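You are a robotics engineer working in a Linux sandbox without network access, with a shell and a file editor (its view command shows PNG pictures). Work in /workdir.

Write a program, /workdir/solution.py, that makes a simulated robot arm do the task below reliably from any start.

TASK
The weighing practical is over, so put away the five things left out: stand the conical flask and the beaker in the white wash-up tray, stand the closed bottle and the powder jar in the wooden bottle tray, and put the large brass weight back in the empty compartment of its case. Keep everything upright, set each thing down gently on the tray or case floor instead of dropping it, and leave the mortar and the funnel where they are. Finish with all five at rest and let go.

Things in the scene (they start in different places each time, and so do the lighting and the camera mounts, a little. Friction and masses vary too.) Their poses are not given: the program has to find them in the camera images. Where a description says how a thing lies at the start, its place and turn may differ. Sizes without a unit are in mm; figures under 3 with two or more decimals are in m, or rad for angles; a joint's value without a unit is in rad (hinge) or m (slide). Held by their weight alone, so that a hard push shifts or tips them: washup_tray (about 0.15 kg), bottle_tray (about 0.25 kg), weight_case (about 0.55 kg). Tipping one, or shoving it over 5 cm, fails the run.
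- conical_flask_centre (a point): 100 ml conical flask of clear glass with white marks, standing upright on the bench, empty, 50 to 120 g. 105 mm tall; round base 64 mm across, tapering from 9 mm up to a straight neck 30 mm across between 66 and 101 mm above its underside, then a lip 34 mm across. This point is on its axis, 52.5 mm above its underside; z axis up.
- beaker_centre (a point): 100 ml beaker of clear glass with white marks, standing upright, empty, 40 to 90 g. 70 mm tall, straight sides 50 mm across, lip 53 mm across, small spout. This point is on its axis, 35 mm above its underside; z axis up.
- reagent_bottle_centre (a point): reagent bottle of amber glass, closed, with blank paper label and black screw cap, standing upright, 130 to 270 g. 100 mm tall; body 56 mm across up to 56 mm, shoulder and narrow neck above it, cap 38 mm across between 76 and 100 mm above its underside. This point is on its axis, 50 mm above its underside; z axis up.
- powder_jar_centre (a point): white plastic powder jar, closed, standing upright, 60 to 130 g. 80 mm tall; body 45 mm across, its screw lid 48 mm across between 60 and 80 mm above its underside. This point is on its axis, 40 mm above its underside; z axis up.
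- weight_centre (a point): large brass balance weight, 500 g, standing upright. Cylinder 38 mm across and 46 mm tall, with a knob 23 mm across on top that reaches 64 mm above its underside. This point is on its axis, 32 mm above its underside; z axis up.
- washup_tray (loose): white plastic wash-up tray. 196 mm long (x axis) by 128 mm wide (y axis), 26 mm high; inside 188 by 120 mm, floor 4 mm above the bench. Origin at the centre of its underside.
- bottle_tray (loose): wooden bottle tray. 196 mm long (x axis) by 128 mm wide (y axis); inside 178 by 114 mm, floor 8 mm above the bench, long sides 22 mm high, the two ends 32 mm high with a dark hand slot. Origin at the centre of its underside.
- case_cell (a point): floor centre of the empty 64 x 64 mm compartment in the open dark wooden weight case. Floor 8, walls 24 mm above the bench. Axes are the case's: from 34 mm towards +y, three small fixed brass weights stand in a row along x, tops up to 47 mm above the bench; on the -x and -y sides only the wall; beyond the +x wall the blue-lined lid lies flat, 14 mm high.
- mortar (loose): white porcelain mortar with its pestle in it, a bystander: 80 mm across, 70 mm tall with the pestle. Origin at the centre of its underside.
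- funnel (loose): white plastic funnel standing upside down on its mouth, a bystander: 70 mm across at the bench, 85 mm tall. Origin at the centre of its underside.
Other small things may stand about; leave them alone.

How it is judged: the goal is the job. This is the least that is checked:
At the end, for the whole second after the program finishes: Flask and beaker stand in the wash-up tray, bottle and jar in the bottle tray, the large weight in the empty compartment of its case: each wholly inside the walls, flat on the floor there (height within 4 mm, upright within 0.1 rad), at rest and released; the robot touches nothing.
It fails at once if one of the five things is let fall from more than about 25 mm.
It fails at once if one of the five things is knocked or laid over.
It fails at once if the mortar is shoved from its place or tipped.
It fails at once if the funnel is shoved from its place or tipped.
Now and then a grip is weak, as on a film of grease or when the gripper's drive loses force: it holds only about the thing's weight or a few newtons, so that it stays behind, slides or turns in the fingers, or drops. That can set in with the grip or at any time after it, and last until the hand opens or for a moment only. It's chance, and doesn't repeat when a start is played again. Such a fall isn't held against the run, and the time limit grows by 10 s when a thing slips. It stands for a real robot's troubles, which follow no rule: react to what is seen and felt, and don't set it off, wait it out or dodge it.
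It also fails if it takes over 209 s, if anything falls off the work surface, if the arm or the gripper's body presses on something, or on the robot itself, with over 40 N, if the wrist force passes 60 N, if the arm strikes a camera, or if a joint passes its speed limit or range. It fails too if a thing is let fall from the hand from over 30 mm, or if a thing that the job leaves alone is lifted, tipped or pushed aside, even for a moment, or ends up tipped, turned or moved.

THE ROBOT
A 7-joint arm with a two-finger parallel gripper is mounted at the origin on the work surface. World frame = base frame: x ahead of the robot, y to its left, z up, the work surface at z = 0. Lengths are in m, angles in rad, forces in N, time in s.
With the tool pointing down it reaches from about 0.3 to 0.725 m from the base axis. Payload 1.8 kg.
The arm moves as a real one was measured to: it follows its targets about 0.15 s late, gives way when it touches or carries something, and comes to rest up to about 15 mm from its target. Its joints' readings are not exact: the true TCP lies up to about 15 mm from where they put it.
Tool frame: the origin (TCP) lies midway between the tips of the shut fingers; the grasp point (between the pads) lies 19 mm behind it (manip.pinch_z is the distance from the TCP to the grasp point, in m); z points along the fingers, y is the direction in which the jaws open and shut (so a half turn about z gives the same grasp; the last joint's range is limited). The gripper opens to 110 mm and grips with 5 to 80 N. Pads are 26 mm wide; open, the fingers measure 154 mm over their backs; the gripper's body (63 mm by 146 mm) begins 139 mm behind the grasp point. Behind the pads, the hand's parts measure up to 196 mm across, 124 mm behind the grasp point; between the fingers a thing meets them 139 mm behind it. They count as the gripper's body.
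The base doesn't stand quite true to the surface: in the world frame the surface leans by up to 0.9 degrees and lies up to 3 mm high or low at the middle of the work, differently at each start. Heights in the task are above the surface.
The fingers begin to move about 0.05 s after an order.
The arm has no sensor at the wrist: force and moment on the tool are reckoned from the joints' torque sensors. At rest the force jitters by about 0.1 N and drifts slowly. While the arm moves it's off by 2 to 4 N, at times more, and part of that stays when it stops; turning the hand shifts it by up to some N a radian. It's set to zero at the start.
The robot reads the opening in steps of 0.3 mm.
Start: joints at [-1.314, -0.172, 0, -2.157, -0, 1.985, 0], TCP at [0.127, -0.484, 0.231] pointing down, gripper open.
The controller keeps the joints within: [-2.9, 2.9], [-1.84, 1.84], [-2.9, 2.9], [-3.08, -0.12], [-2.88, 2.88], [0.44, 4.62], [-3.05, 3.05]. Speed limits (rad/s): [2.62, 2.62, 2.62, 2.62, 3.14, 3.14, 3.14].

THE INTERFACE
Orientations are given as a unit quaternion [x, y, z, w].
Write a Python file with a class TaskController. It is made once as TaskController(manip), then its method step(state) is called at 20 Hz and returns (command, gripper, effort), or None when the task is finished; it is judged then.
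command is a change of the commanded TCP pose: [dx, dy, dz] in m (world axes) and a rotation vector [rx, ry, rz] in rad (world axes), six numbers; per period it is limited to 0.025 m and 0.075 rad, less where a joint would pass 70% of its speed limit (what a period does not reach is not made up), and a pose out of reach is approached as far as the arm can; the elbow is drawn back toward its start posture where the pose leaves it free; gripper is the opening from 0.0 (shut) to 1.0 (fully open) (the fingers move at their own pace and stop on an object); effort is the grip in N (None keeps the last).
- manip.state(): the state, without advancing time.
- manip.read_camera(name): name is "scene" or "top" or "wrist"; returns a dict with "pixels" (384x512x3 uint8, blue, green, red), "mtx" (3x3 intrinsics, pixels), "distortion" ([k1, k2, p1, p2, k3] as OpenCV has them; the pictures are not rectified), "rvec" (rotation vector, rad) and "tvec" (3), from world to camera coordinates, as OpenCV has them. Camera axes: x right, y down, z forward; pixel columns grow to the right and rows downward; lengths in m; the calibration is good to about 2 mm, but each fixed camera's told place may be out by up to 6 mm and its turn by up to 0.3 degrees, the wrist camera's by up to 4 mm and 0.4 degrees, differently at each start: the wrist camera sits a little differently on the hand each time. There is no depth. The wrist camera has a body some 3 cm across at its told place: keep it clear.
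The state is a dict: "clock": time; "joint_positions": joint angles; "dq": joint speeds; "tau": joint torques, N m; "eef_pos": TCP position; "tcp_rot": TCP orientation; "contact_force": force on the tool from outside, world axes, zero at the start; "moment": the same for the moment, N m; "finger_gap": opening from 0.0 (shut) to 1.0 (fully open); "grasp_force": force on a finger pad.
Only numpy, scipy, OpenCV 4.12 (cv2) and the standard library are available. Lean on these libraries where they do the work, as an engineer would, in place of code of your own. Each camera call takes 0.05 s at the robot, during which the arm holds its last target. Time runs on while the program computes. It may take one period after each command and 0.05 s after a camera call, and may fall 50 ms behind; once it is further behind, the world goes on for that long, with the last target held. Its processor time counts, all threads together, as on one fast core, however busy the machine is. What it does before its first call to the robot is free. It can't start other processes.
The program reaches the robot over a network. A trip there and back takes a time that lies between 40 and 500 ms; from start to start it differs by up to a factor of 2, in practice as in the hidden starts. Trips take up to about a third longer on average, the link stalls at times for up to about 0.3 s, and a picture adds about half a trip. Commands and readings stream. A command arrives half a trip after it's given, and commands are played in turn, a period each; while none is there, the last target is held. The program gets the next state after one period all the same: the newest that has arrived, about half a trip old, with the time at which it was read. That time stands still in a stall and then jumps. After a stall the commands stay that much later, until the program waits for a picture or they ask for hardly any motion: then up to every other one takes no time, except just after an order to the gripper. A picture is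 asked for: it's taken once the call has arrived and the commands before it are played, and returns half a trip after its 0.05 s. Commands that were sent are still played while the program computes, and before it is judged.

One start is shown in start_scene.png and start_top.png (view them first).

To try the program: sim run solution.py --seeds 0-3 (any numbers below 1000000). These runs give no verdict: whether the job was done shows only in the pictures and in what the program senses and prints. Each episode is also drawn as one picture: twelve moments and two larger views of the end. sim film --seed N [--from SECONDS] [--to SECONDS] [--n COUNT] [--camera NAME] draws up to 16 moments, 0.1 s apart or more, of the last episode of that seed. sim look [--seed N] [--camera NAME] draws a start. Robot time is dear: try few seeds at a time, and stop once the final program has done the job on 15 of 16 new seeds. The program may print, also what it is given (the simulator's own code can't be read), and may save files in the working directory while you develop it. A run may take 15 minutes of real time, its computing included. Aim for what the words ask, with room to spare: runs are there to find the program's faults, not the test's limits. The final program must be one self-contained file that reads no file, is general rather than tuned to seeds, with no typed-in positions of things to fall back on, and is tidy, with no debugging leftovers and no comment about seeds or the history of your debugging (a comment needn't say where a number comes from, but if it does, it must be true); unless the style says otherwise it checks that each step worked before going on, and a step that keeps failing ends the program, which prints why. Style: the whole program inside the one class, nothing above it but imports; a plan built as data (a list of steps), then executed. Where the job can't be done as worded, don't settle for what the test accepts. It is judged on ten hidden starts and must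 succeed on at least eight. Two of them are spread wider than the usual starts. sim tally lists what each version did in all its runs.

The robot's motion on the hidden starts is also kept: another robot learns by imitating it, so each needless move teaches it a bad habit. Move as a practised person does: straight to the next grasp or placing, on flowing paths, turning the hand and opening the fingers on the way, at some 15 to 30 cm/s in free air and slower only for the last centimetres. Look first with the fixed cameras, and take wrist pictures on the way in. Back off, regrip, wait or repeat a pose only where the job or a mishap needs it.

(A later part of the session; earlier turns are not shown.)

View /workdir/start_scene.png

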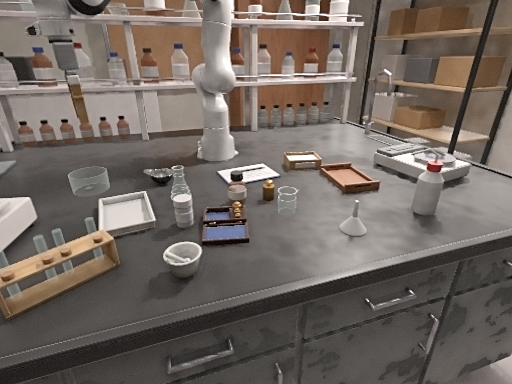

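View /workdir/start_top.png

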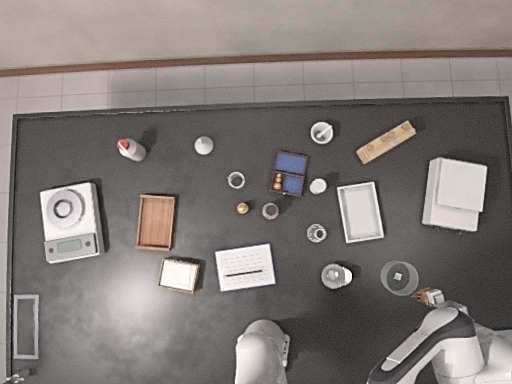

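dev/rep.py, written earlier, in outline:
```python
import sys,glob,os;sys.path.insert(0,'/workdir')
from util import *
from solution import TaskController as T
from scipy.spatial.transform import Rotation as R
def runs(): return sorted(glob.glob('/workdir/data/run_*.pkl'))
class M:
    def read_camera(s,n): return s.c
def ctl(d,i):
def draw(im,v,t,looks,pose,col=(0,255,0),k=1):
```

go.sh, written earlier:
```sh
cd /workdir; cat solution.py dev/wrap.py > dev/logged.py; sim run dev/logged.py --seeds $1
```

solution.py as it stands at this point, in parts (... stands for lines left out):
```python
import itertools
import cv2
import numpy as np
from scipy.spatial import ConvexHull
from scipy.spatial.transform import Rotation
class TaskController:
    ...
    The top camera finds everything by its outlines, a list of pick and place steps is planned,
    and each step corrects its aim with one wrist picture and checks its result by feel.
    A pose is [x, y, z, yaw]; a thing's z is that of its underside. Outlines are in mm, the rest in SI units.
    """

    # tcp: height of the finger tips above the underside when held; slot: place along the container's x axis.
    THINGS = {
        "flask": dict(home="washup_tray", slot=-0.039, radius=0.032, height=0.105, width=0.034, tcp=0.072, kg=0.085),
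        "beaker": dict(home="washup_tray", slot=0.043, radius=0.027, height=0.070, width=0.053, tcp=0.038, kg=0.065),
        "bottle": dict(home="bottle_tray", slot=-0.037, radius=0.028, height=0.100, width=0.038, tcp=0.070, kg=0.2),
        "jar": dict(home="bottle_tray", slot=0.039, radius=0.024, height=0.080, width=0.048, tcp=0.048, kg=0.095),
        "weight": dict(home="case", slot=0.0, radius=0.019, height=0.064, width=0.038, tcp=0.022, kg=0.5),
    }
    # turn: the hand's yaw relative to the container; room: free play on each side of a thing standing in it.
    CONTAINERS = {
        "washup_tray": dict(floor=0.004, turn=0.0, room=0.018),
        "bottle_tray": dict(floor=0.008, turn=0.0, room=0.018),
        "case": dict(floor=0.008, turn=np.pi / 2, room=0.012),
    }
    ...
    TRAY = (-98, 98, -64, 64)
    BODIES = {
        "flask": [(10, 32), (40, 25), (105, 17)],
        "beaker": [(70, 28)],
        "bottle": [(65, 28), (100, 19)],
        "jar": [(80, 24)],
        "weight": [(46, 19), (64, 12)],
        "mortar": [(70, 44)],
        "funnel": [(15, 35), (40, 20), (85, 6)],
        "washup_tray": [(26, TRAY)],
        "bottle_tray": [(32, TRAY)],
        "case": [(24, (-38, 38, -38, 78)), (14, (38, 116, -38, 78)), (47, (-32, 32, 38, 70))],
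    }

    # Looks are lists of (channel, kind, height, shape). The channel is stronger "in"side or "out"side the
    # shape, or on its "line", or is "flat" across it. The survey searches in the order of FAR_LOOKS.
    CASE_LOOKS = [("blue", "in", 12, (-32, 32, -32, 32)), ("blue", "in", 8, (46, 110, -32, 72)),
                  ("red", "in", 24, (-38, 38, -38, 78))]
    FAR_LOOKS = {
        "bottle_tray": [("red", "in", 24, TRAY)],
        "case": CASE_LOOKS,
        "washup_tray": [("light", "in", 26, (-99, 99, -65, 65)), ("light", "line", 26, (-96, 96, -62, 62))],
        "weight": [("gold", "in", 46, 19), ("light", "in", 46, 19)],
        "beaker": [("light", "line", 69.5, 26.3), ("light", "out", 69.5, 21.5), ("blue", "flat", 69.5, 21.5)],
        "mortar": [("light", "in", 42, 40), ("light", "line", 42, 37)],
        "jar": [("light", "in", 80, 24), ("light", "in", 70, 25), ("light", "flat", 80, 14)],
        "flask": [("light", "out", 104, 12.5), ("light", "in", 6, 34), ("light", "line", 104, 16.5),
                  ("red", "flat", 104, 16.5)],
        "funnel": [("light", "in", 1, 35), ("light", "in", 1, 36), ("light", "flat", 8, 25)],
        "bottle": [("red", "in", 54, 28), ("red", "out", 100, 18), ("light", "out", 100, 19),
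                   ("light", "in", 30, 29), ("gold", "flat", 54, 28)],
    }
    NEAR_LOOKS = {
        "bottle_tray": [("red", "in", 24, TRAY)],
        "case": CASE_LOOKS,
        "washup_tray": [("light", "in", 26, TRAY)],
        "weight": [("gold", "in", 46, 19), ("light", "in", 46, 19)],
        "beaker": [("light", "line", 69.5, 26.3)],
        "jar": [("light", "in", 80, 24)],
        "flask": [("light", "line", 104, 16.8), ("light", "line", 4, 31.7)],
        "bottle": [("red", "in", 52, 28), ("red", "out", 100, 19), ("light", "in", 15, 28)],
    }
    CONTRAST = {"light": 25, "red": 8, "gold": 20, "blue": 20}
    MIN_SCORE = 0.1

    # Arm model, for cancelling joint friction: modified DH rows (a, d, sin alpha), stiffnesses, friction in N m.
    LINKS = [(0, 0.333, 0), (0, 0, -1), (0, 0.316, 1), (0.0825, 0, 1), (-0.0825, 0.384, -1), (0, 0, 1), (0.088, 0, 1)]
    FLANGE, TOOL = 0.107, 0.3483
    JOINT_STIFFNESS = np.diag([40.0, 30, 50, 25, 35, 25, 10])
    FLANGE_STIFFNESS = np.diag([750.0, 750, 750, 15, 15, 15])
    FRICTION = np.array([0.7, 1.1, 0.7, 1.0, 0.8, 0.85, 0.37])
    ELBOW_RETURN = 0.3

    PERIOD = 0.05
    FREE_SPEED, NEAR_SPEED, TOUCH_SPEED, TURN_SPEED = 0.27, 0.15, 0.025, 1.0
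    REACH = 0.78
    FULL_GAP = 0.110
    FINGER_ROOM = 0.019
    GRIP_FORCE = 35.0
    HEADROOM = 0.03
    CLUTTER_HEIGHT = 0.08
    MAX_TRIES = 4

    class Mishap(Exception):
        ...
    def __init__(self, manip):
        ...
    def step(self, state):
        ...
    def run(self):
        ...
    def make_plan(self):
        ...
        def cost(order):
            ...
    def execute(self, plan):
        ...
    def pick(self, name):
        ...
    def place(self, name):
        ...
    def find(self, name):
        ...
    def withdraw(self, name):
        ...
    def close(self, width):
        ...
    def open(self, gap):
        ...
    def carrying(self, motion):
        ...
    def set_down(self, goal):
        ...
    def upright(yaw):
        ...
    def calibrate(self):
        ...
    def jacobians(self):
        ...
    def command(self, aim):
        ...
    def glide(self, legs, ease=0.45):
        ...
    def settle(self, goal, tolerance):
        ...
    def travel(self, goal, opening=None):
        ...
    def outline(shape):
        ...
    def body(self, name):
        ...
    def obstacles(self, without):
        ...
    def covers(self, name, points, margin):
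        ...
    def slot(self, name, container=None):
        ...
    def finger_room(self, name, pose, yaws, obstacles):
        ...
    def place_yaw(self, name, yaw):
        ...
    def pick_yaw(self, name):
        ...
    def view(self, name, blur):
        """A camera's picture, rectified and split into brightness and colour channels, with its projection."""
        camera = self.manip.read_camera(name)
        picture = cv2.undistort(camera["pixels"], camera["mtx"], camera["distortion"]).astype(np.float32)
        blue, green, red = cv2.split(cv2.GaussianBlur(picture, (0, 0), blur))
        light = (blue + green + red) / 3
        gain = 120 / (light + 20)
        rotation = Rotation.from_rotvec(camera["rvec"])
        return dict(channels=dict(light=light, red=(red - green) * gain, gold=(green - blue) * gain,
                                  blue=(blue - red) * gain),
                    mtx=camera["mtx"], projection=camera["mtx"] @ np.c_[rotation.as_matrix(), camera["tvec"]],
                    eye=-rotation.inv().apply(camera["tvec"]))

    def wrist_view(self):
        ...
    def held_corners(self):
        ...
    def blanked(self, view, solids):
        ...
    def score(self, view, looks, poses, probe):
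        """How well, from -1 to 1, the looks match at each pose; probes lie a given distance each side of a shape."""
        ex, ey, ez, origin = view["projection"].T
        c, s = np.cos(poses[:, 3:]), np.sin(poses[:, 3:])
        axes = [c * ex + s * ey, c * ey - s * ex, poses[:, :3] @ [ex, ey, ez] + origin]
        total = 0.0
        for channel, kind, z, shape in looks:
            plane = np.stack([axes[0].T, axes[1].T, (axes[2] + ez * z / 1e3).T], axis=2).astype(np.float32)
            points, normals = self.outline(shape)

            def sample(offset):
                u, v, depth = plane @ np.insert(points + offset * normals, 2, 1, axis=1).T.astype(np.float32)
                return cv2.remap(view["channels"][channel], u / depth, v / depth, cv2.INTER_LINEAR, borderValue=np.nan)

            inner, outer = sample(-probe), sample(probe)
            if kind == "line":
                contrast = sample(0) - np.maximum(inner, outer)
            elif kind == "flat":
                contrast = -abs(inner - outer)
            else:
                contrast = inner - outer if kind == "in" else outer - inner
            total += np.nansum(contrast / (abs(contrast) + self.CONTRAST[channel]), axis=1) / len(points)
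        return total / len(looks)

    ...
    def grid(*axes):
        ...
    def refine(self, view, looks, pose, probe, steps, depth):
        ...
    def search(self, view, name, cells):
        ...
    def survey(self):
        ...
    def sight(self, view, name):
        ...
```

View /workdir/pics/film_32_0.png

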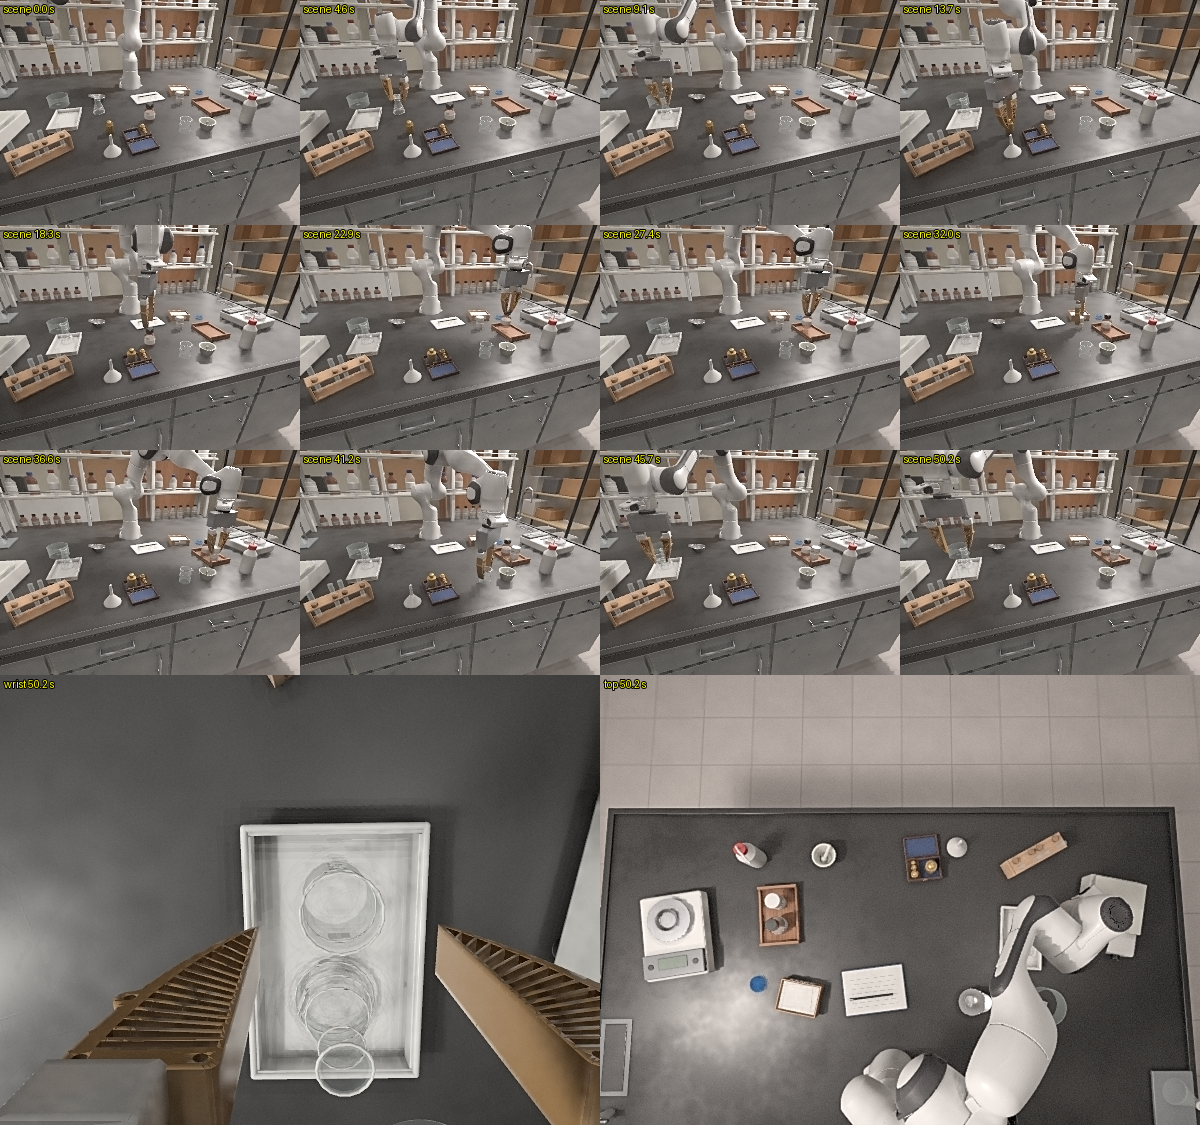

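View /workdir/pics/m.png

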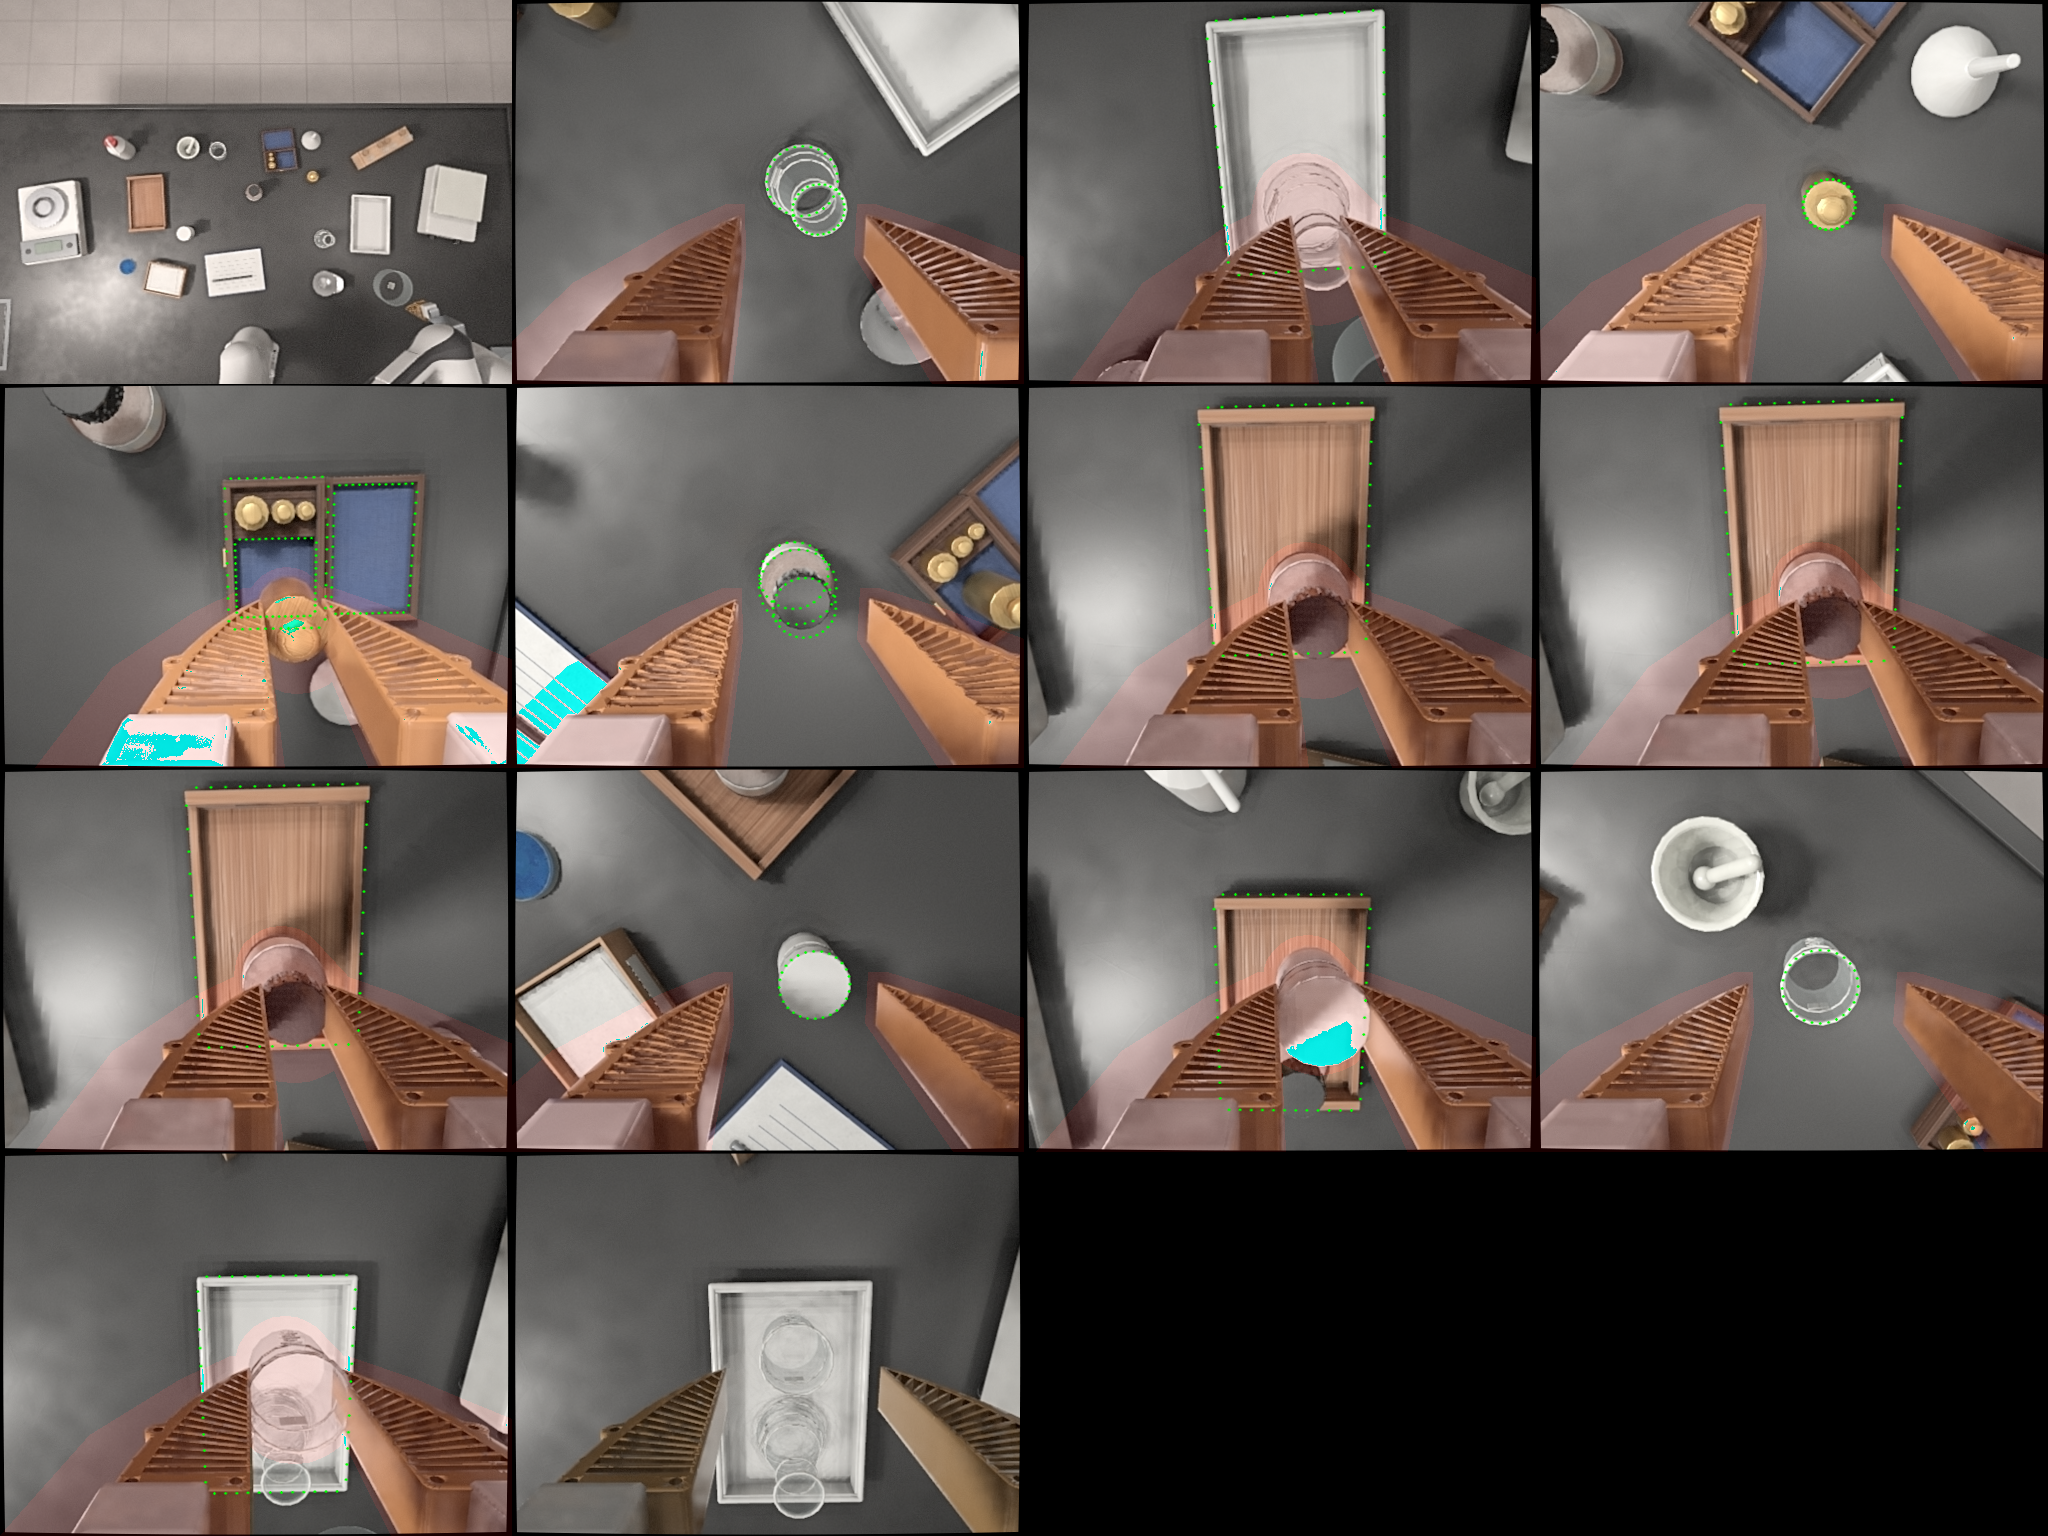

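```bash
cd /workdir/dev; cat > z.py <<'E'
from rep import *
d=pickle.load(open(runs()[0],'rb'))
def z(i,x,y,w): p=d['pics'][i];return cv2.resize(p['pixels'][y:y+w,x:x+w],(600,600),interpolation=cv2.INTER_CUBIC)
log,pics=pickle.load(open('../data/tour.pkl','rb'))
cv2.imwrite('../pics/m.png',tile([z(6,230,145,110),z(7,220,150,140),cv2.resize(pics[3][0]['pixels'][225:345,0:120],(600,600),interpolation=cv2.INTER_CUBIC),z(3,160,0,300),z(5,200,80,220),z(7,150,0,280)],3))
for i,l in enumerate(d['log']):
  if 20<i<250 and i%3==0: print(i,'%.2f'%l['clock'],l['phase'],l['aim']*1e3,(l['eef_pos']-l['aim'][:3])*1e3,np.degrees((R.from_quat(l['tcp_rot'])*T.upright(l['aim'][3]).inv()).as_rotvec()),l['contact_force'],'%.1f %.1f'%(l['finger_gap']*110,l['grasp_force']))
E
python3 z.py
```

View /workdir/pics/m.png

```text
21 2.24  [ 301.1 -326.6  164.7 -868. ] [-85.  -80.1  31.4] [  0.4   0.5 -13.4] [-2.4  0.4 -0.2] 72.1 0.0
24 2.37  [ 330.2 -300.6  153.7 -793.6] [-91.4 -84.2  33.5] [  0.2   0.5 -14.3] [-3.5 -0.9 -1.7] 72.1 0.0
27 2.51  [ 358.3 -275.4  143.2 -721.6] [-93.  -84.6  33.8] [  0.    0.4 -14.3] [-3.6 -0.9 -0.5] 72.1 0.0
30 2.67  [ 376.3 -259.3  136.4 -675.7] [-79.5 -71.2  28.7] [ -0.2   0.3 -12. ] [-4.3  0.7 -0.6] 72.1 0.0
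33 2.85  [ 380.  -256.   135.  -666.2] [-51.8 -43.2  20.5] [-0.6 -0.  -7.3] [-5.1 -1.3 -0.9] 72.1 0.0
36 3.44  [ 379.8 -256.6  134.5 -666.2] [-0.1  1.2 -3.2] [-0.4 -0.5 -0.9] [-7.1 -0.4 -0.3] 72.1 0.0
39 3.58  [ 377.8 -261.4  127.7 -666.2] [2.3 5.3 4.2] [-0.4 -0.5 -1. ] [-7.1  0.9 -0.2] 72.1 0.0
42 3.73  [ 375.7 -266.6  110.1 -666.2] [ 4.4 10.5 21.8] [-0.4 -0.5 -1. ] [-7.   0.8 -0.6] 72.1 0.0
45 3.88  [ 375.4 -267.4   89.5 -666.2] [ 3.8  9.9 42.5] [-0.6 -0.4 -0.8] [-6.   0.1 -0.3] 72.1 0.0
48 4.04  [ 375.4 -267.4   77.8 -666.2] [ 0.6  5.8 51.1] [-0.6 -0.2 -0.7] [-5.8  1.4  0.7] 72.1 0.0
51 4.19  [ 375.4 -267.4   76.  -666.2] [-2.7  0.4 38.4] [-0.4 -0.1 -0.5] [-6.  -0.1  0.1] 72.1 0.0
54 4.32 settle [ 375.4 -267.4   76.  -666.2] [-4.2 -0.4 18.7] [-0.2  0.1 -0.4] [-6.5  0.  -1.8] 72.1 0.0
57 4.49 close [ 375.4 -267.4   76.  -666.2] [-2.6  0.8 -1.8] [ 0.1  0.2 -0.2] [-4.9 -0.5 -0.3] 72.1 0.0
60 4.62 close [ 375.4 -267.4   76.  -666.2] [-1.2  0.2 -4.8] [ 0.   0.1 -0.1] [-6.5 -0.5  0.4] 72.1 0.0
63 4.76 close [ 375.4 -267.4   76.  -666.2] [-0.6 -0.4 -4.5] [-0.1 -0.  -0.1] [-6.1 -0.4 -0.1] 72.1 0.0
66 4.93 close [ 375.4 -267.4   76.  -666.2] [-0.4 -0.3 -4.4] [-0.1 -0.1 -0.1] [-6.3 -0.2 -0.3] 53.8 0.0
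69 5.09 close [ 375.4 -267.4   76.  -666.2] [-0.4 -0.3 -4.4] [-0.1 -0.1 -0.1] [-6.2 -0.2 -0.4] 34.9 0.2
72 5.24  [ 375.4 -267.4   77.4 -666.2] [-0.3 -0.2 -5.8] [-0.1 -0.1 -0.1] [-6.6 -0.6 -1.3] 27.9 35.3
75 5.38  [ 375.7 -271.2   91.7 -651.9] [ -0.6   3.5 -20. ] [-0.1 -0.1 -0.9] [-6.5 -0.4 -1.2] 27.9 35.3
78 5.54  [ 377.3 -292.2  114.8 -574. ] [ -2.3  24.5 -43. ] [-0.1 -0.1 -5.4] [-6.5 -0.8 -1.5] 27.9 35.3
81 5.67  [ 380.2 -328.4  126.1 -439.9] [ -4.9  60.6 -54.1] [ -0.1  -0.1 -13.1] [-6.3 -0.6 -1.9] 27.9 35.3
84 5.83  [ 383.4 -368.3  127.7 -291.7] [ -5.8  97.3 -46.1] [ -0.1  -0.2 -21.3] [-6.   1.4 -4.5] 27.9 35.3
87 5.98  [ 386.4 -406.   127.7 -151.9] [ -5.6 116.5 -17.4] [ -0.3  -0.7 -26. ] [-6.1  3.  -1. ] 27.9 35.3
90 6.13  [ 388.1 -426.8  127.7  -74.9] [ -7.9 103.    5.3] [ -0.8  -1.3 -24.3] [-7.4 -1.2 -0.6] 27.9 35.3
93 6.28  [ 388.3 -429.9  127.7  -63.2] [-9.1 66.9  8.9] [ -1.   -1.4 -17.2] [-7.9 -0.8 -1.4] 27.9 35.3
96 6.82 down [ 387.8 -430.4  128.   -63.2] [ 0.7 -3.6 -2.9] [-0.2 -0.  -0.6] [-9.8 -2.6 -2.5] 27.9 35.4
99 7.00 down [ 386.5 -431.5  121.9  -63.2] [ 1.6 -2.   3.7] [-0.1  0.1 -0.3] [-10.   -2.3  -2.3] 27.9 35.4
102 7.16 down [ 386.  -432.   105.4  -63.2] [ 2.  -1.4 20.1] [-0.   0.1 -0.2] [-9.9 -2.4 -2.1] 27.9 35.4
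105 7.32 down [ 386.  -432.    94.6  -63.2] [ 2.  -1.4 31. ] [-0.   0.1 -0.1] [-9.7 -2.5 -2.4] 27.9 35.4
108 7.45 down [ 386.  -432.    90.2  -63.2] [ 0.9 -0.2 32.8] [ 0.   0.2 -0.1] [-8.1 -4.6 -1.6] 27.9 35.4
111 7.62 down [ 386.  -432.    86.5  -63.2] [-1.8  1.7 19.6] [-0.   0.1 -0.1] [-8.  -2.9 -1.6] 27.9 35.4
114 7.77 down [ 386.  -432.    82.7  -63.2] [-2.2  1.9  7.9] [ 0.   0.2 -0.1] [-8.  -2.6 -2.8] 27.9 35.4
117 7.88 down [ 386.  -432.    79.   -63.2] [-1.2  0.8  7.8] [-0.1  0.1 -0.1] [-8.4 -3.4 -1.2] 27.9 35.4
120 8.04 down [ 386.  -432.    75.2  -63.2] [-0.6  0.2 11. ] [-0.2 -0.  -0.1] [-8.  -3.1 -0.7] 27.9 35.4
123 8.21 down [ 386.  -432.    71.5  -63.2] [-1.2  0.8 11.5] [-0.2 -0.  -0.1] [-8.9 -3.7 -0.3] 27.9 35.4
126 8.34 down [ 386.  -432.    67.7  -63.2] [-1.4  1.  11.5] [-0.2 -0.  -0.1] [-9.4 -4.3  0.4] 27.9 35.4
129 8.52 down [ 386.  -432.    64.8  -63.2] [-1.2  0.8  9.9] [-0.2 -0.  -0.1] [-8.7 -2.6  4.5] 27.9 35.5
132 8.67 down [ 386.  -432.    63.7  -63.2] [-0.6  0.  10.8] [-0.3 -0.1 -0.1] [-9.3 -2.7  3.5] 27.9 35.6
135 8.81  [ 386.  -432.    74.4  -63.2] [-0.3 -0.2 -0.1] [-0.4 -0.2 -0.1] [-9.2 -2.2  6.7] 27.9 35.7
138 8.96  [ 386.  -432.    74.4  -63.2] [-0.1 -0.5 -0.2] [-0.4 -0.2 -0.1] [-10.   -2.3   8.8] 27.9 35.8
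141 9.12  [ 386.  -432.    78.8  -63.2] [ 0.2 -0.8 -4.4] [-0.5 -0.3 -0.1] [-9.5 -4.   1.9] 27.9 35.6
144 9.26  [ 386.  -432.   102.9  -63.2] [  0.   -0.6 -28.6] [-0.5 -0.3 -0.1] [-9.3 -3.6  0.2] 50.1 0.0
147 9.40  [ 389.1 -429.   137.7  -50. ] [ -3.1  -3.6 -63.4] [-0.5 -0.3 -0.8] [-9.1 -3.7  0. ] 68.7 0.0
150 9.54  [ 405.9 -412.3  154.4   23. ] [-19.4 -20.8 -79.4] [-0.5 -0.3 -5. ] [-9.2 -3.8 -1.5] 69.9 0.0
153 9.70  [ 433.6 -384.9  155.7  142.6] [-44.9 -50.6 -63.7] [ -0.3  -0.2 -11.9] [-8.3 -4.4 -4. ] 69.9 0.0
156 9.87  [ 462.1 -356.7  152.3  266. ] [-69.9 -79.3 -19.7] [ -0.4  -0.4 -18.3] [-10.3  -5.   -1.2] 74.7 0.0
159 9.99  [ 490.2 -328.8  144.4  387.8] [-88.5 -94.6  12.8] [ -0.3  -0.6 -23. ] [-12.   -6.4   1. ] 75.8 0.0
162 10.16  [ 518.2 -301.1  135.2  509.1] [-86.7 -86.   26.6] [  0.1  -0.5 -23.6] [-9.3 -6.  -0.1] 76.1 0.0
165 10.31  [ 546.2 -273.3  126.   630.4] [-88.4 -78.1  30.2] [  0.2  -0.2 -23.8] [-10.   -5.6   0.4] 76.1 0.0
168 10.47  [ 573.1 -246.8  117.2  746.6] [-88.7 -77.1  29.9] [ -0.1  -0.4 -23.2] [-9.5 -6.1 -0.4] 76.1 0.0
171 10.61  [ 589.2 -230.8  111.9  816.4] [-80.  -68.7  23.7] [ -0.1  -0.4 -20.7] [-9.3 -8.1 -0.3] 76.1 0.0
174 10.74  [ 592.1 -228.   111.   828.7] [-57.2 -47.4  16.3] [ -0.1  -0.5 -15.2] [-10.2  -7.6  -1.5] 76.1 0.0
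177 11.33  [ 592.8 -228.2  108.7  828.7] [ 4.1 -0.5  0.6] [-0.1 -0.8 -0.3] [-10.7 -10.7  -2. ] 76.1 0.0
180 11.51  [ 596.4 -229.2   95.9  828.7] [ 0.9 -0.5 14. ] [-0.1 -0.9 -0.2] [-10.4  -9.9  -1.9] 76.1 0.0
183 11.65  [ 599.4 -230.1   74.8  828.7] [-2.2  0.4 35.1] [-0.1 -0.9 -0.1] [-10.2  -9.4  -1.4] 76.1 0.0
186 11.80  [ 599.9 -230.3   52.5  828.7] [-3.2  0.7 55.9] [-0.  -0.8 -0.1] [-8.7 -9.6 -0.5] 76.1 0.0
189 11.96  [ 599.9 -230.3   35.4  828.7] [-4.5  0.9 61. ] [ 0.1 -0.2 -0.2] [-8.6 -9.9  0. ] 76.1 0.0
192 12.11  [ 599.9 -230.3   30.1  828.7] [-2.8  0.9 41.9] [ 0.3  0.  -0.2] [-8.5 -9.6  1.5] 76.1 0.0
195 12.26 settle [ 599.9 -230.3   30.   828.7] [-3.2  1.3 16.7] [ 0.4  0.1 -0.2] [-10.9  -9.2  -1.2] 76.1 0.0
198 12.40 close [ 599.9 -230.3   30.   828.7] [-2.5  1.   2.6] [ 0.3  0.1 -0.2] [-10.4 -10.4  -1.3] 76.1 0.0
201 12.56 close [ 599.9 -230.3   30.   828.7] [-1.5  0.7 -2.8] [ 0.3 -0.1 -0.2] [-8.4 -9.9 -1. ] 76.1 0.0
204 12.70 close [ 599.9 -230.3   30.   828.7] [-0.6  0.6 -2.6] [ 0.2 -0.2 -0.2] [-8.5 -9.8 -0.5] 73.2 0.0
207 12.86 close [ 599.9 -230.3   30.   828.7] [-0.5  0.5 -2.6] [ 0.2 -0.2 -0.1] [-8.3 -9.7 -0.4] 56.1 0.0
210 13.00 close [ 599.9 -230.3   30.   828.7] [-0.6  0.1 -2.7] [ 0.1 -0.2 -0.1] [ -8.1 -10.1  -0.3] 38.9 0.0
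213 13.13  [ 599.9 -230.2   34.3  829.3] [-0.7  0.1 -7.1] [ 0.1 -0.2 -0.1] [-8.8 -9.9  2.2] 34.9 35.0
216 13.30  [ 602.3 -227.5   55.3  857.6] [ -3.1  -2.7 -28.1] [ 0.1 -0.2 -1.7] [ -8.8 -10.1   1.7] 34.9 35.0
219 13.46  [ 611.  -217.4   77.9  962.8] [-11.7 -12.9 -50.4] [ 0.1 -0.2 -7.7] [ -8.4 -10.   -4.5] 34.9 35.0
222 13.60  [ 623.2 -203.2   87.1 1110.2] [-23.  -27.6 -57.5] [  0.   -0.3 -16.1] [ -8.7 -10.8  -7. ] 34.9 35.0
225 13.74  [ 635.7 -188.8   92.4 1260.2] [-31.7 -41.8 -47. ] [ -0.   -0.3 -23.7] [ -8.8 -11.4  -7.6] 34.9 35.0
228 13.88  [ 648.1 -174.4   97.7 1410.2] [-35.7 -50.6 -24.7] [ -0.2  -0.5 -28.4] [ -9.4 -10.7  -4.5] 34.9 35.0
231 14.05  [ 660.5 -160.1  102.2 1559.2] [-36.5 -45.3  -9.9] [ -0.1  -0.6 -28.9] [ -8.1 -11.5  -4.3] 34.9 35.0
234 14.21  [ 669.9 -149.1  104.1 1673.3] [-36.  -36.2  -9.2] [  0.3  -0.3 -26.7] [ -8.5 -12.   -6.6] 34.9 35.0
237 14.35  [ 672.8 -145.7  104.3 1708.3] [-27.8 -26.7  -7. ] [  0.4  -0.3 -20.7] [ -6.4 -13.2  -6.7] 34.9 35.0
240 14.95 down [ 672.8 -145.5  103.5 1709.2] [0.3 2.4 0.1] [ 0.5 -0.1 -0.5] [ -4.2 -15.   -6. ] 34.9 35.0
243 15.08 down [ 671.5 -143.7   94.6 1709.2] [1.6 0.3 9.3] [ 0.5 -0.  -0.3] [ -4.7 -14.8  -5.4] 34.9 35.0
246 15.24 down [ 669.6 -140.9   75.  1709.2] [ 3.6 -2.5 29.2] [ 0.5 -0.  -0.2] [ -4.9 -15.3  -5.1] 34.9 35.0
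249 15.40 down [ 668.9 -140.1   54.  1709.2] [ 3.7 -3.3 49.6] [ 0.5  0.  -0.2] [ -4.6 -15.6  -5. ] 34.9 35.0
```

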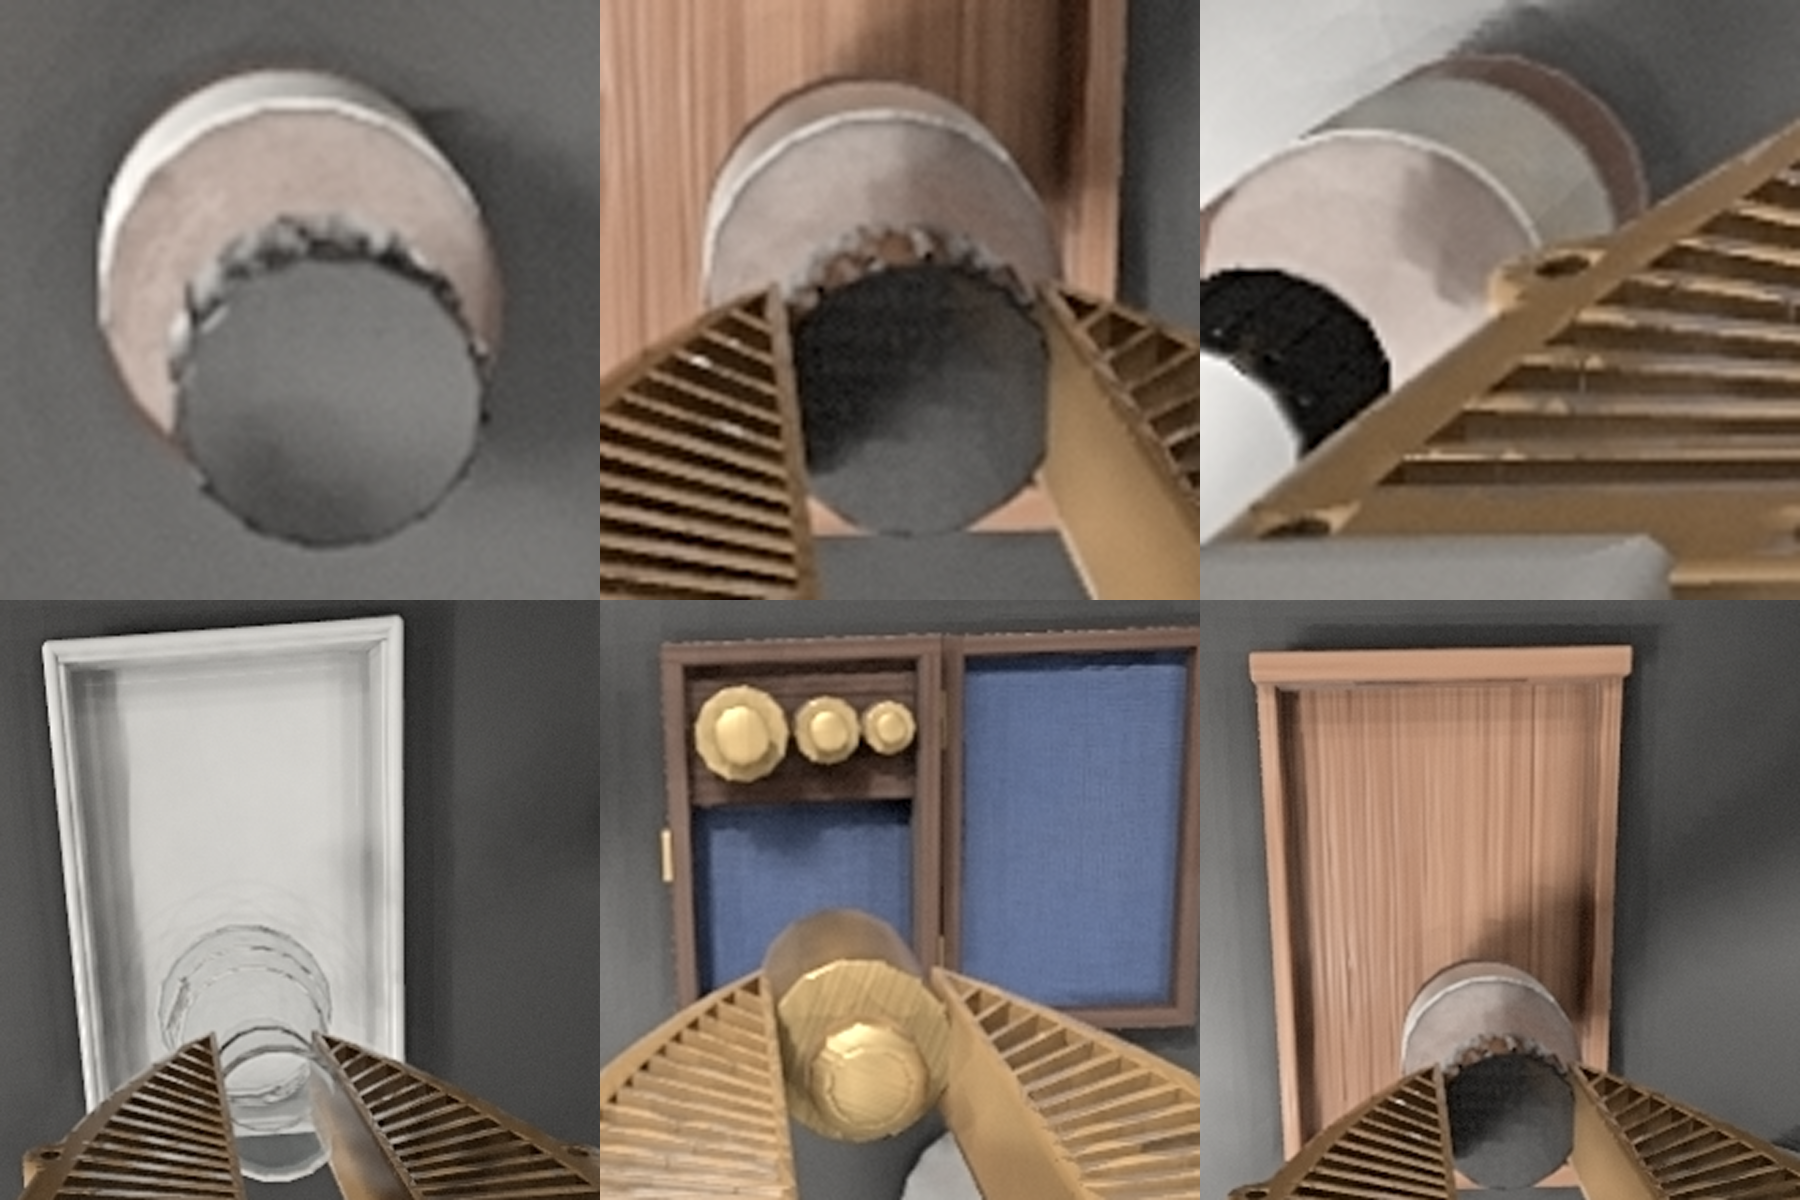

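```bash
cd /workdir; python3 - <<'E'
s=open('solution.py').read()
s=s.replace('''        "bottle_tray": [("red", "in", 24, TRAY)],
        "case": CASE_LOOKS,
        "washup_tray": [("light", "in", 26, TRAY)],''','''        "bottle_tray": [("red", "in", 22, (-89, 89, -64, 64)), ("red", "in", 32, (89, 98, -64, 64)),
                        ("red", "in", 32, (-98, -89, -64, 64))],
        "case": CASE_LOOKS,
        "washup_tray": [("light", "in", 26, (-101, 101, -67, 67))],''')
s=s.replace('''[("red", "in", 52, 28), ("red", "out", 100, 19), ("light", "in", 15, 28)]''','''[("red", "in", 52, 27.5), ("light", "line", 47, 28.3), ("light", "mark", 100, 18.7), ("red", "out", 90, 19)]''')
s=s.replace('''            elif kind == "flat":''','''            elif kind == "mark":
                contrast = np.hypot(2 * sample(0) - inner - outer, inner - outer)
            elif kind == "flat":''')
s=s.replace("gain = 120 / (light + 20)","gain = 120 / (cv2.dilate(light, np.ones((3, 3))) + 20)")
s=s.replace("width=0.034","width=0.030").replace("width=0.053","width=0.050").replace("FINGER_ROOM = 0.019","FINGER_ROOM = 0.02")
open('solution.py','w').write(s)
E
cat > dev/resight.py <<'E'
from rep import *
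for f in runs()[int(sys.argv[1]):]:
    d=pickle.load(open(f,'rb'));out=''
    for i,n,g in d['ev']:
        t=ctl(d,i);v=t.wrist_view()
        if t.held: v=t.blanked(v,[t.held_corners()])
        t.poses[n]=g;p=t.sight(v,n);out+='%s %.0f (%.2f)  '%(n[:8],p[2]*1e3,t.score(v,t.NEAR_LOOKS[n],p[None],.0015)[0])
    print(out)
E
cd dev; python3 resight.py 0; bash go.sh 1-4
```

```text
flask 4 (0.43)  washup_t 5 (0.55)  weight -3 (0.57)  case 6 (0.38)  bottle 1 (0.24)  bottle_t 14 (0.26)  bottle_t 11 (0.27)  bottle_t 12 (0.26)  jar 4 (0.74)  bottle_t 15 (0.27)  beaker 6 (0.57)  washup_t 5 (0.54)  
seed 1: ran (51.31 s, 0.42 s of it while the program computed)
  peaks (forces smoothed over 0.04 s; joint_speed as a share of its limit): {'wrist_N': 15.76, 'joint_speed': 0.44}
  printed:
    /workdir/data/run_222789_712.pkl
      3.7 beaker [433.5 -52.9   4.    0. ] bias [  9.5 -12.9   4. ] sc 0.65 | settle 7 [-3.7 -1.3 -3.6] gap 47.0 F 35
      8.1 washup_tray [  691.5    23.4     1.  -3024.1] bias [ 12.5 -17.6   1. ] sc 0.52 | down [-1.2 -1.  -0.6] hold [ 0.4  0.  33.8] gap 47.0
     11.9 flask [ 529.9 -106.1    1.     0. ] bias [  5.9 -16.1   1. ] sc 0.21 | settle 6 [-2.8 -2.3 -3.5] gap 27.6 F 35
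     15.6 washup_tray [  690.5    23.3     4.  -3021.6] bias [ 11.5 -17.7   4. ] sc 0.56 | down [-1.3 -0.9 -4.4] hold [ 0.8  0.  67.5] gap 27.6
     19.7 weight [520.8  61.5  -9.    0. ] bias [  9.8 -12.5  -9. ] sc 0.56 | settle 6 [-3.3 -2.  -1.6] gap 35.2 F 35
     24.4 case [ 500.3 -324.1    6.   150.9] bias [  5.3 -17.1   6. ] sc 0.27 | place weight failed at 26.8 s: no floor was felt
     27.7 case [ 499.8 -324.7    7.   148.4] bias [  4.8 -17.7   7. ] sc 0.25 | down [ -1.8   0.6 -15.1] hold [-0.   0.  18.4] gap 35.2
     32.3 bottle [ 665.  -201.5    1.     0. ] bias [ 10.  -20.5   1. ] sc 0.25 | settle 4 [-3.2  1.2  3.9] gap 34.9 F 35
     37.9 bottle_tray [  484.3   440.8     1.  -2894.1] bias [  9.3 -15.2   1. ] sc 0.24 | down [ 1.7 -3.5  3.7] hold [-0.1  0.  65.7] gap 33.8
     41.6 jar [529.2 195.1  -2.    0. ] bias [ 12.2 -12.9  -2. ] sc 0.80 | settle 6 [-1.9 -3.5 -3.2] gap 44.2 F 26
     45.6 bottle_tray [  489.9   440.9     4.  -2906.6] bias [ 14.9 -15.1   4. ] sc 0.23 | down [-2.7 -2.8 -6. ] hold [ 0.9  0.  44. ] gap 43.7
    All five things are put away.
seed 2: ran (56.09 s, 0.46 s of it while the program computed)
  peaks (forces smoothed over 0.04 s; joint_speed as a share of its limit): {'wrist_N': 17.55, 'joint_speed': 0.33}
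  printed:
    /workdir/data/run_222789_86.pkl
      3.9 weight [539.3 -77.9 -10.    0. ] bias [ -2.7  -5.9 -10. ] sc 0.59 | settle 7 [-3.9 -0.1 -3.7] gap 35.2 F 35
      7.8 case [616.9   0.    6.  185.9] bias [-4.1 -7.   6. ] sc 0.31 | place weight failed at 10.4 s: no floor was felt
     11.2 case [615.5  -1.    6.  185.9] bias [-5.5 -8.   6. ] sc 0.29 | down [ -2.6  -1.5 -14.5] hold [-0.8  0.  19.4] gap 35.2
     15.6 flask [693.5 190.7   7.    0. ] bias [-0.5 -9.3  7. ] sc 0.27 | settle 5 [-3.  -1.5  4.1] gap 27.9 F 25
     21.3 washup_tray [ 442.2 -434.8   -2.   218.4] bias [-11.8 -16.8  -2. ] sc 0.55 | down [1.4 0.1 1.4] hold [ 0.2  0.  70.2] gap 27.6
     25.4 jar [ 574.3 -176.1   -4.     0. ] bias [ -8.7 -12.1  -4. ] sc 0.79 | settle 7 [-3.6  0.8  1.4] gap 44.8 F 35
     31.0 bottle_tray [ 388.2  444.8    7.  2948.4] bias [4.2 5.8 7. ] sc 0.28 | down [-0.3 -4.1 -5.3] hold [ 0.5  0.  43.5] gap 44.8
     35.3 beaker [551.2 240.2   2.    0. ] bias [ 0.2 -7.8  2. ] sc 0.54 | settle 7 [-1.5 -3.4 -3.7] gap 47.6 F 34
     40.9 washup_tray [ 444.1 -436.2   -0.   220.9] bias [ -9.9 -18.2  -0. ] sc 0.52 | down [-0.5  0.8 -4.7] hold [ 1.1  0.  34.6] gap 47.6
     45.1 bottle [ 445.7 -284.8   -4.     0. ] bias [ -8.3 -13.8  -4. ] sc 0.27 | settle 4 [-3.9 -0.   5.7] gap 35.2 F 36
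     50.8 bottle_tray [ 391.1  446.7   -3.  2943.4] bias [ 7.1  7.7 -3. ] sc 0.31 | down [ 1.9 -1.3  5.7] hold [-0.5  0.  67.3] gap 35.2
    All five things are put away.
seed 3: ran (46.08 s, 0.43 s of it while the program computed)
  peaks (forces smoothed over 0.04 s; joint_speed as a share of its limit): {'wrist_N': 13.35, 'joint_speed': 0.43}
  printed:
    /workdir/data/run_222789_150.pkl
      3.5 bottle [ 641.4 -282.     3.     0. ] bias [  5.4 -11.    3. ] sc 0.27 | settle 2 [-2.8  0.2  1.3] gap 34.9 F 29
      8.7 bottle_tray [  465.9   435.4     2.  -3034.1] bias [ 2.9 11.4  2. ] sc 0.24 | down [ 0.  -3.2 -0.1] hold [-0.   0.  65.1] gap 34.9
     11.9 weight [357.3 277.1  -9.    0. ] bias [ 5.3  2.1 -9. ] sc 0.52 | settle 7 [-2.  -3.2 -4.1] gap 35.2 F 36
     18.1 case [ 488.9 -480.1    2.   233.4] bias [-5.1 -8.1  2. ] sc 0.31 | down [ -2.   1. -11.] hold [-0.6  0.  18.3] gap 35.2
     22.1 beaker [ 531.8 -285.9   -2.     0. ] bias [ 0.8 -8.9 -2. ] sc 0.56 | settle 2 [-3.7  1.2  4.5] gap 47.3 F 36
     26.1 washup_tray [  696.3    58.9     3.  -3099.1] bias [ 6.3 -6.1  3. ] sc 0.52 | down [-1.6 -1.3 -0.4] hold [ 0.5  0.  33.5] gap 47.3
     29.8 flask [451.4 -91.5   3.    0. ] bias [ 4.4 -3.5  3. ] sc 0.32 | settle 2 [-3.6 -0.6  3.2] gap 27.9 F 35
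     33.2 washup_tray [  696.1    58.8     8.  -3091.6] bias [ 6.1 -6.2  8. ] sc 0.58 | down [-1.8  0.3 -1.1] hold [ 0.4  0.  67.5] gap 27.9
     36.8 jar [479.1  94.4  -3.    0. ] bias [ 3.1 -3.6 -3. ] sc 0.75 | settle 4 [-3.1 -2.5 -1.3] gap 44.8 F 35
     41.0 bottle_tray [  483.1   435.2    -0.  -3031.6] bias [20.1 11.2 -0. ] sc 0.25 | down [-1.7 -3.2 -0.8] hold [ 0.9  0.  43.8] gap 44.8
    All five things are put away.
seed 4: ran (51.28 s, 0.72 s of it while the program computed)
  peaks (forces smoothed over 0.04 s; joint_speed as a share of its limit): {'wrist_N': 15.35, 'joint_speed': 0.42}
  printed:
    /workdir/data/run_222789_361.pkl
      3.7 jar [ 446.2 -109.7   -2.     0. ] bias [ 9.2 -6.7 -2. ] sc 0.80 | settle 6 [-3.  -0.7 -4.8] gap 44.8 F 35
      8.4 bottle_tray [ 486.2  404.9   -5.  3163.4] bias [ 3.2  5.9 -5. ] sc 0.23 | down [-0.6 -4.1  0.6] hold [ 0.5  0.  43.3] gap 44.8
     11.9 beaker [451.2 184.1  -0.    0. ] bias [11.2 -1.9 -0. ] sc 0.53 | settle 6 [-2.  -2.9 -5.2] gap 47.3 F 35
     16.7 washup_tray [ 448.2 -325.5    6.  3145.9] bias [  9.2 -10.5   6. ] sc 0.49 | down [-0.1 -0.  -4.6] hold [ 0.8  0.  33.2] gap 47.3
     20.6 weight [ 614.5 -267.6   -6.     0. ] bias [  5.5 -10.6  -6. ] sc 0.57 | settle 5 [-3.6 -1.5 -2.8] gap 35.2 F 35
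     24.6 case [ 585.6  -75.8    3.  -106.6] bias [ 8.6 -7.8  3. ] sc 0.31 | down [-2.5  2.5 -9.9] hold [ 0.3  0.  19. ] gap 35.2
     28.9 flask [658.5 119.   -0.    0. ] bias [13.5 -7.  -0. ] sc 0.23 | settle 4 [-3.8 -1.3 -1. ] gap 27.6 F 35
     33.6 washup_tray [ 446.6 -325.9    5.  3160.9] bias [  7.6 -10.9   5. ] sc 0.55 | down [ 0.5  0.1 -1.7] hold [-0.6  0.  67.9] gap 27.6
     37.3 bottle [ 532.6 -203.9   -2.     0. ] bias [  9.6 -10.9  -2. ] sc 0.20 | settle 4 [-3.   1.3  3.9] pick bottle failed at 39.8 s: no firm grip (46 mm, 32 N)
     40.4 bottle [ 533.8 -204.8   -2.     0. ] bias [ 10.8 -11.8  -2. ] sc 0.20 | settle 3 [-2.5  0.9 -1. ] gap 44.5 F 24
     45.3 bottle_tray [ 486.7  407.9    7.  3153.4] bias [3.7 8.9 7. ] sc 0.23 | down [  0.2  -3.6 -10.7] hold [-0.   0.  65.5] gap 42.5
    All five things are put away.
seed 1 drawn, picture: /workdir/pics/film_36_1.png
seed 2 drawn, picture: /workdir/pics/film_36_2.png
seed 3 drawn, picture: /workdir/pics/film_36_3.png
seed 4 drawn, picture: /workdir/pics/film_36_4.png
4 run
```

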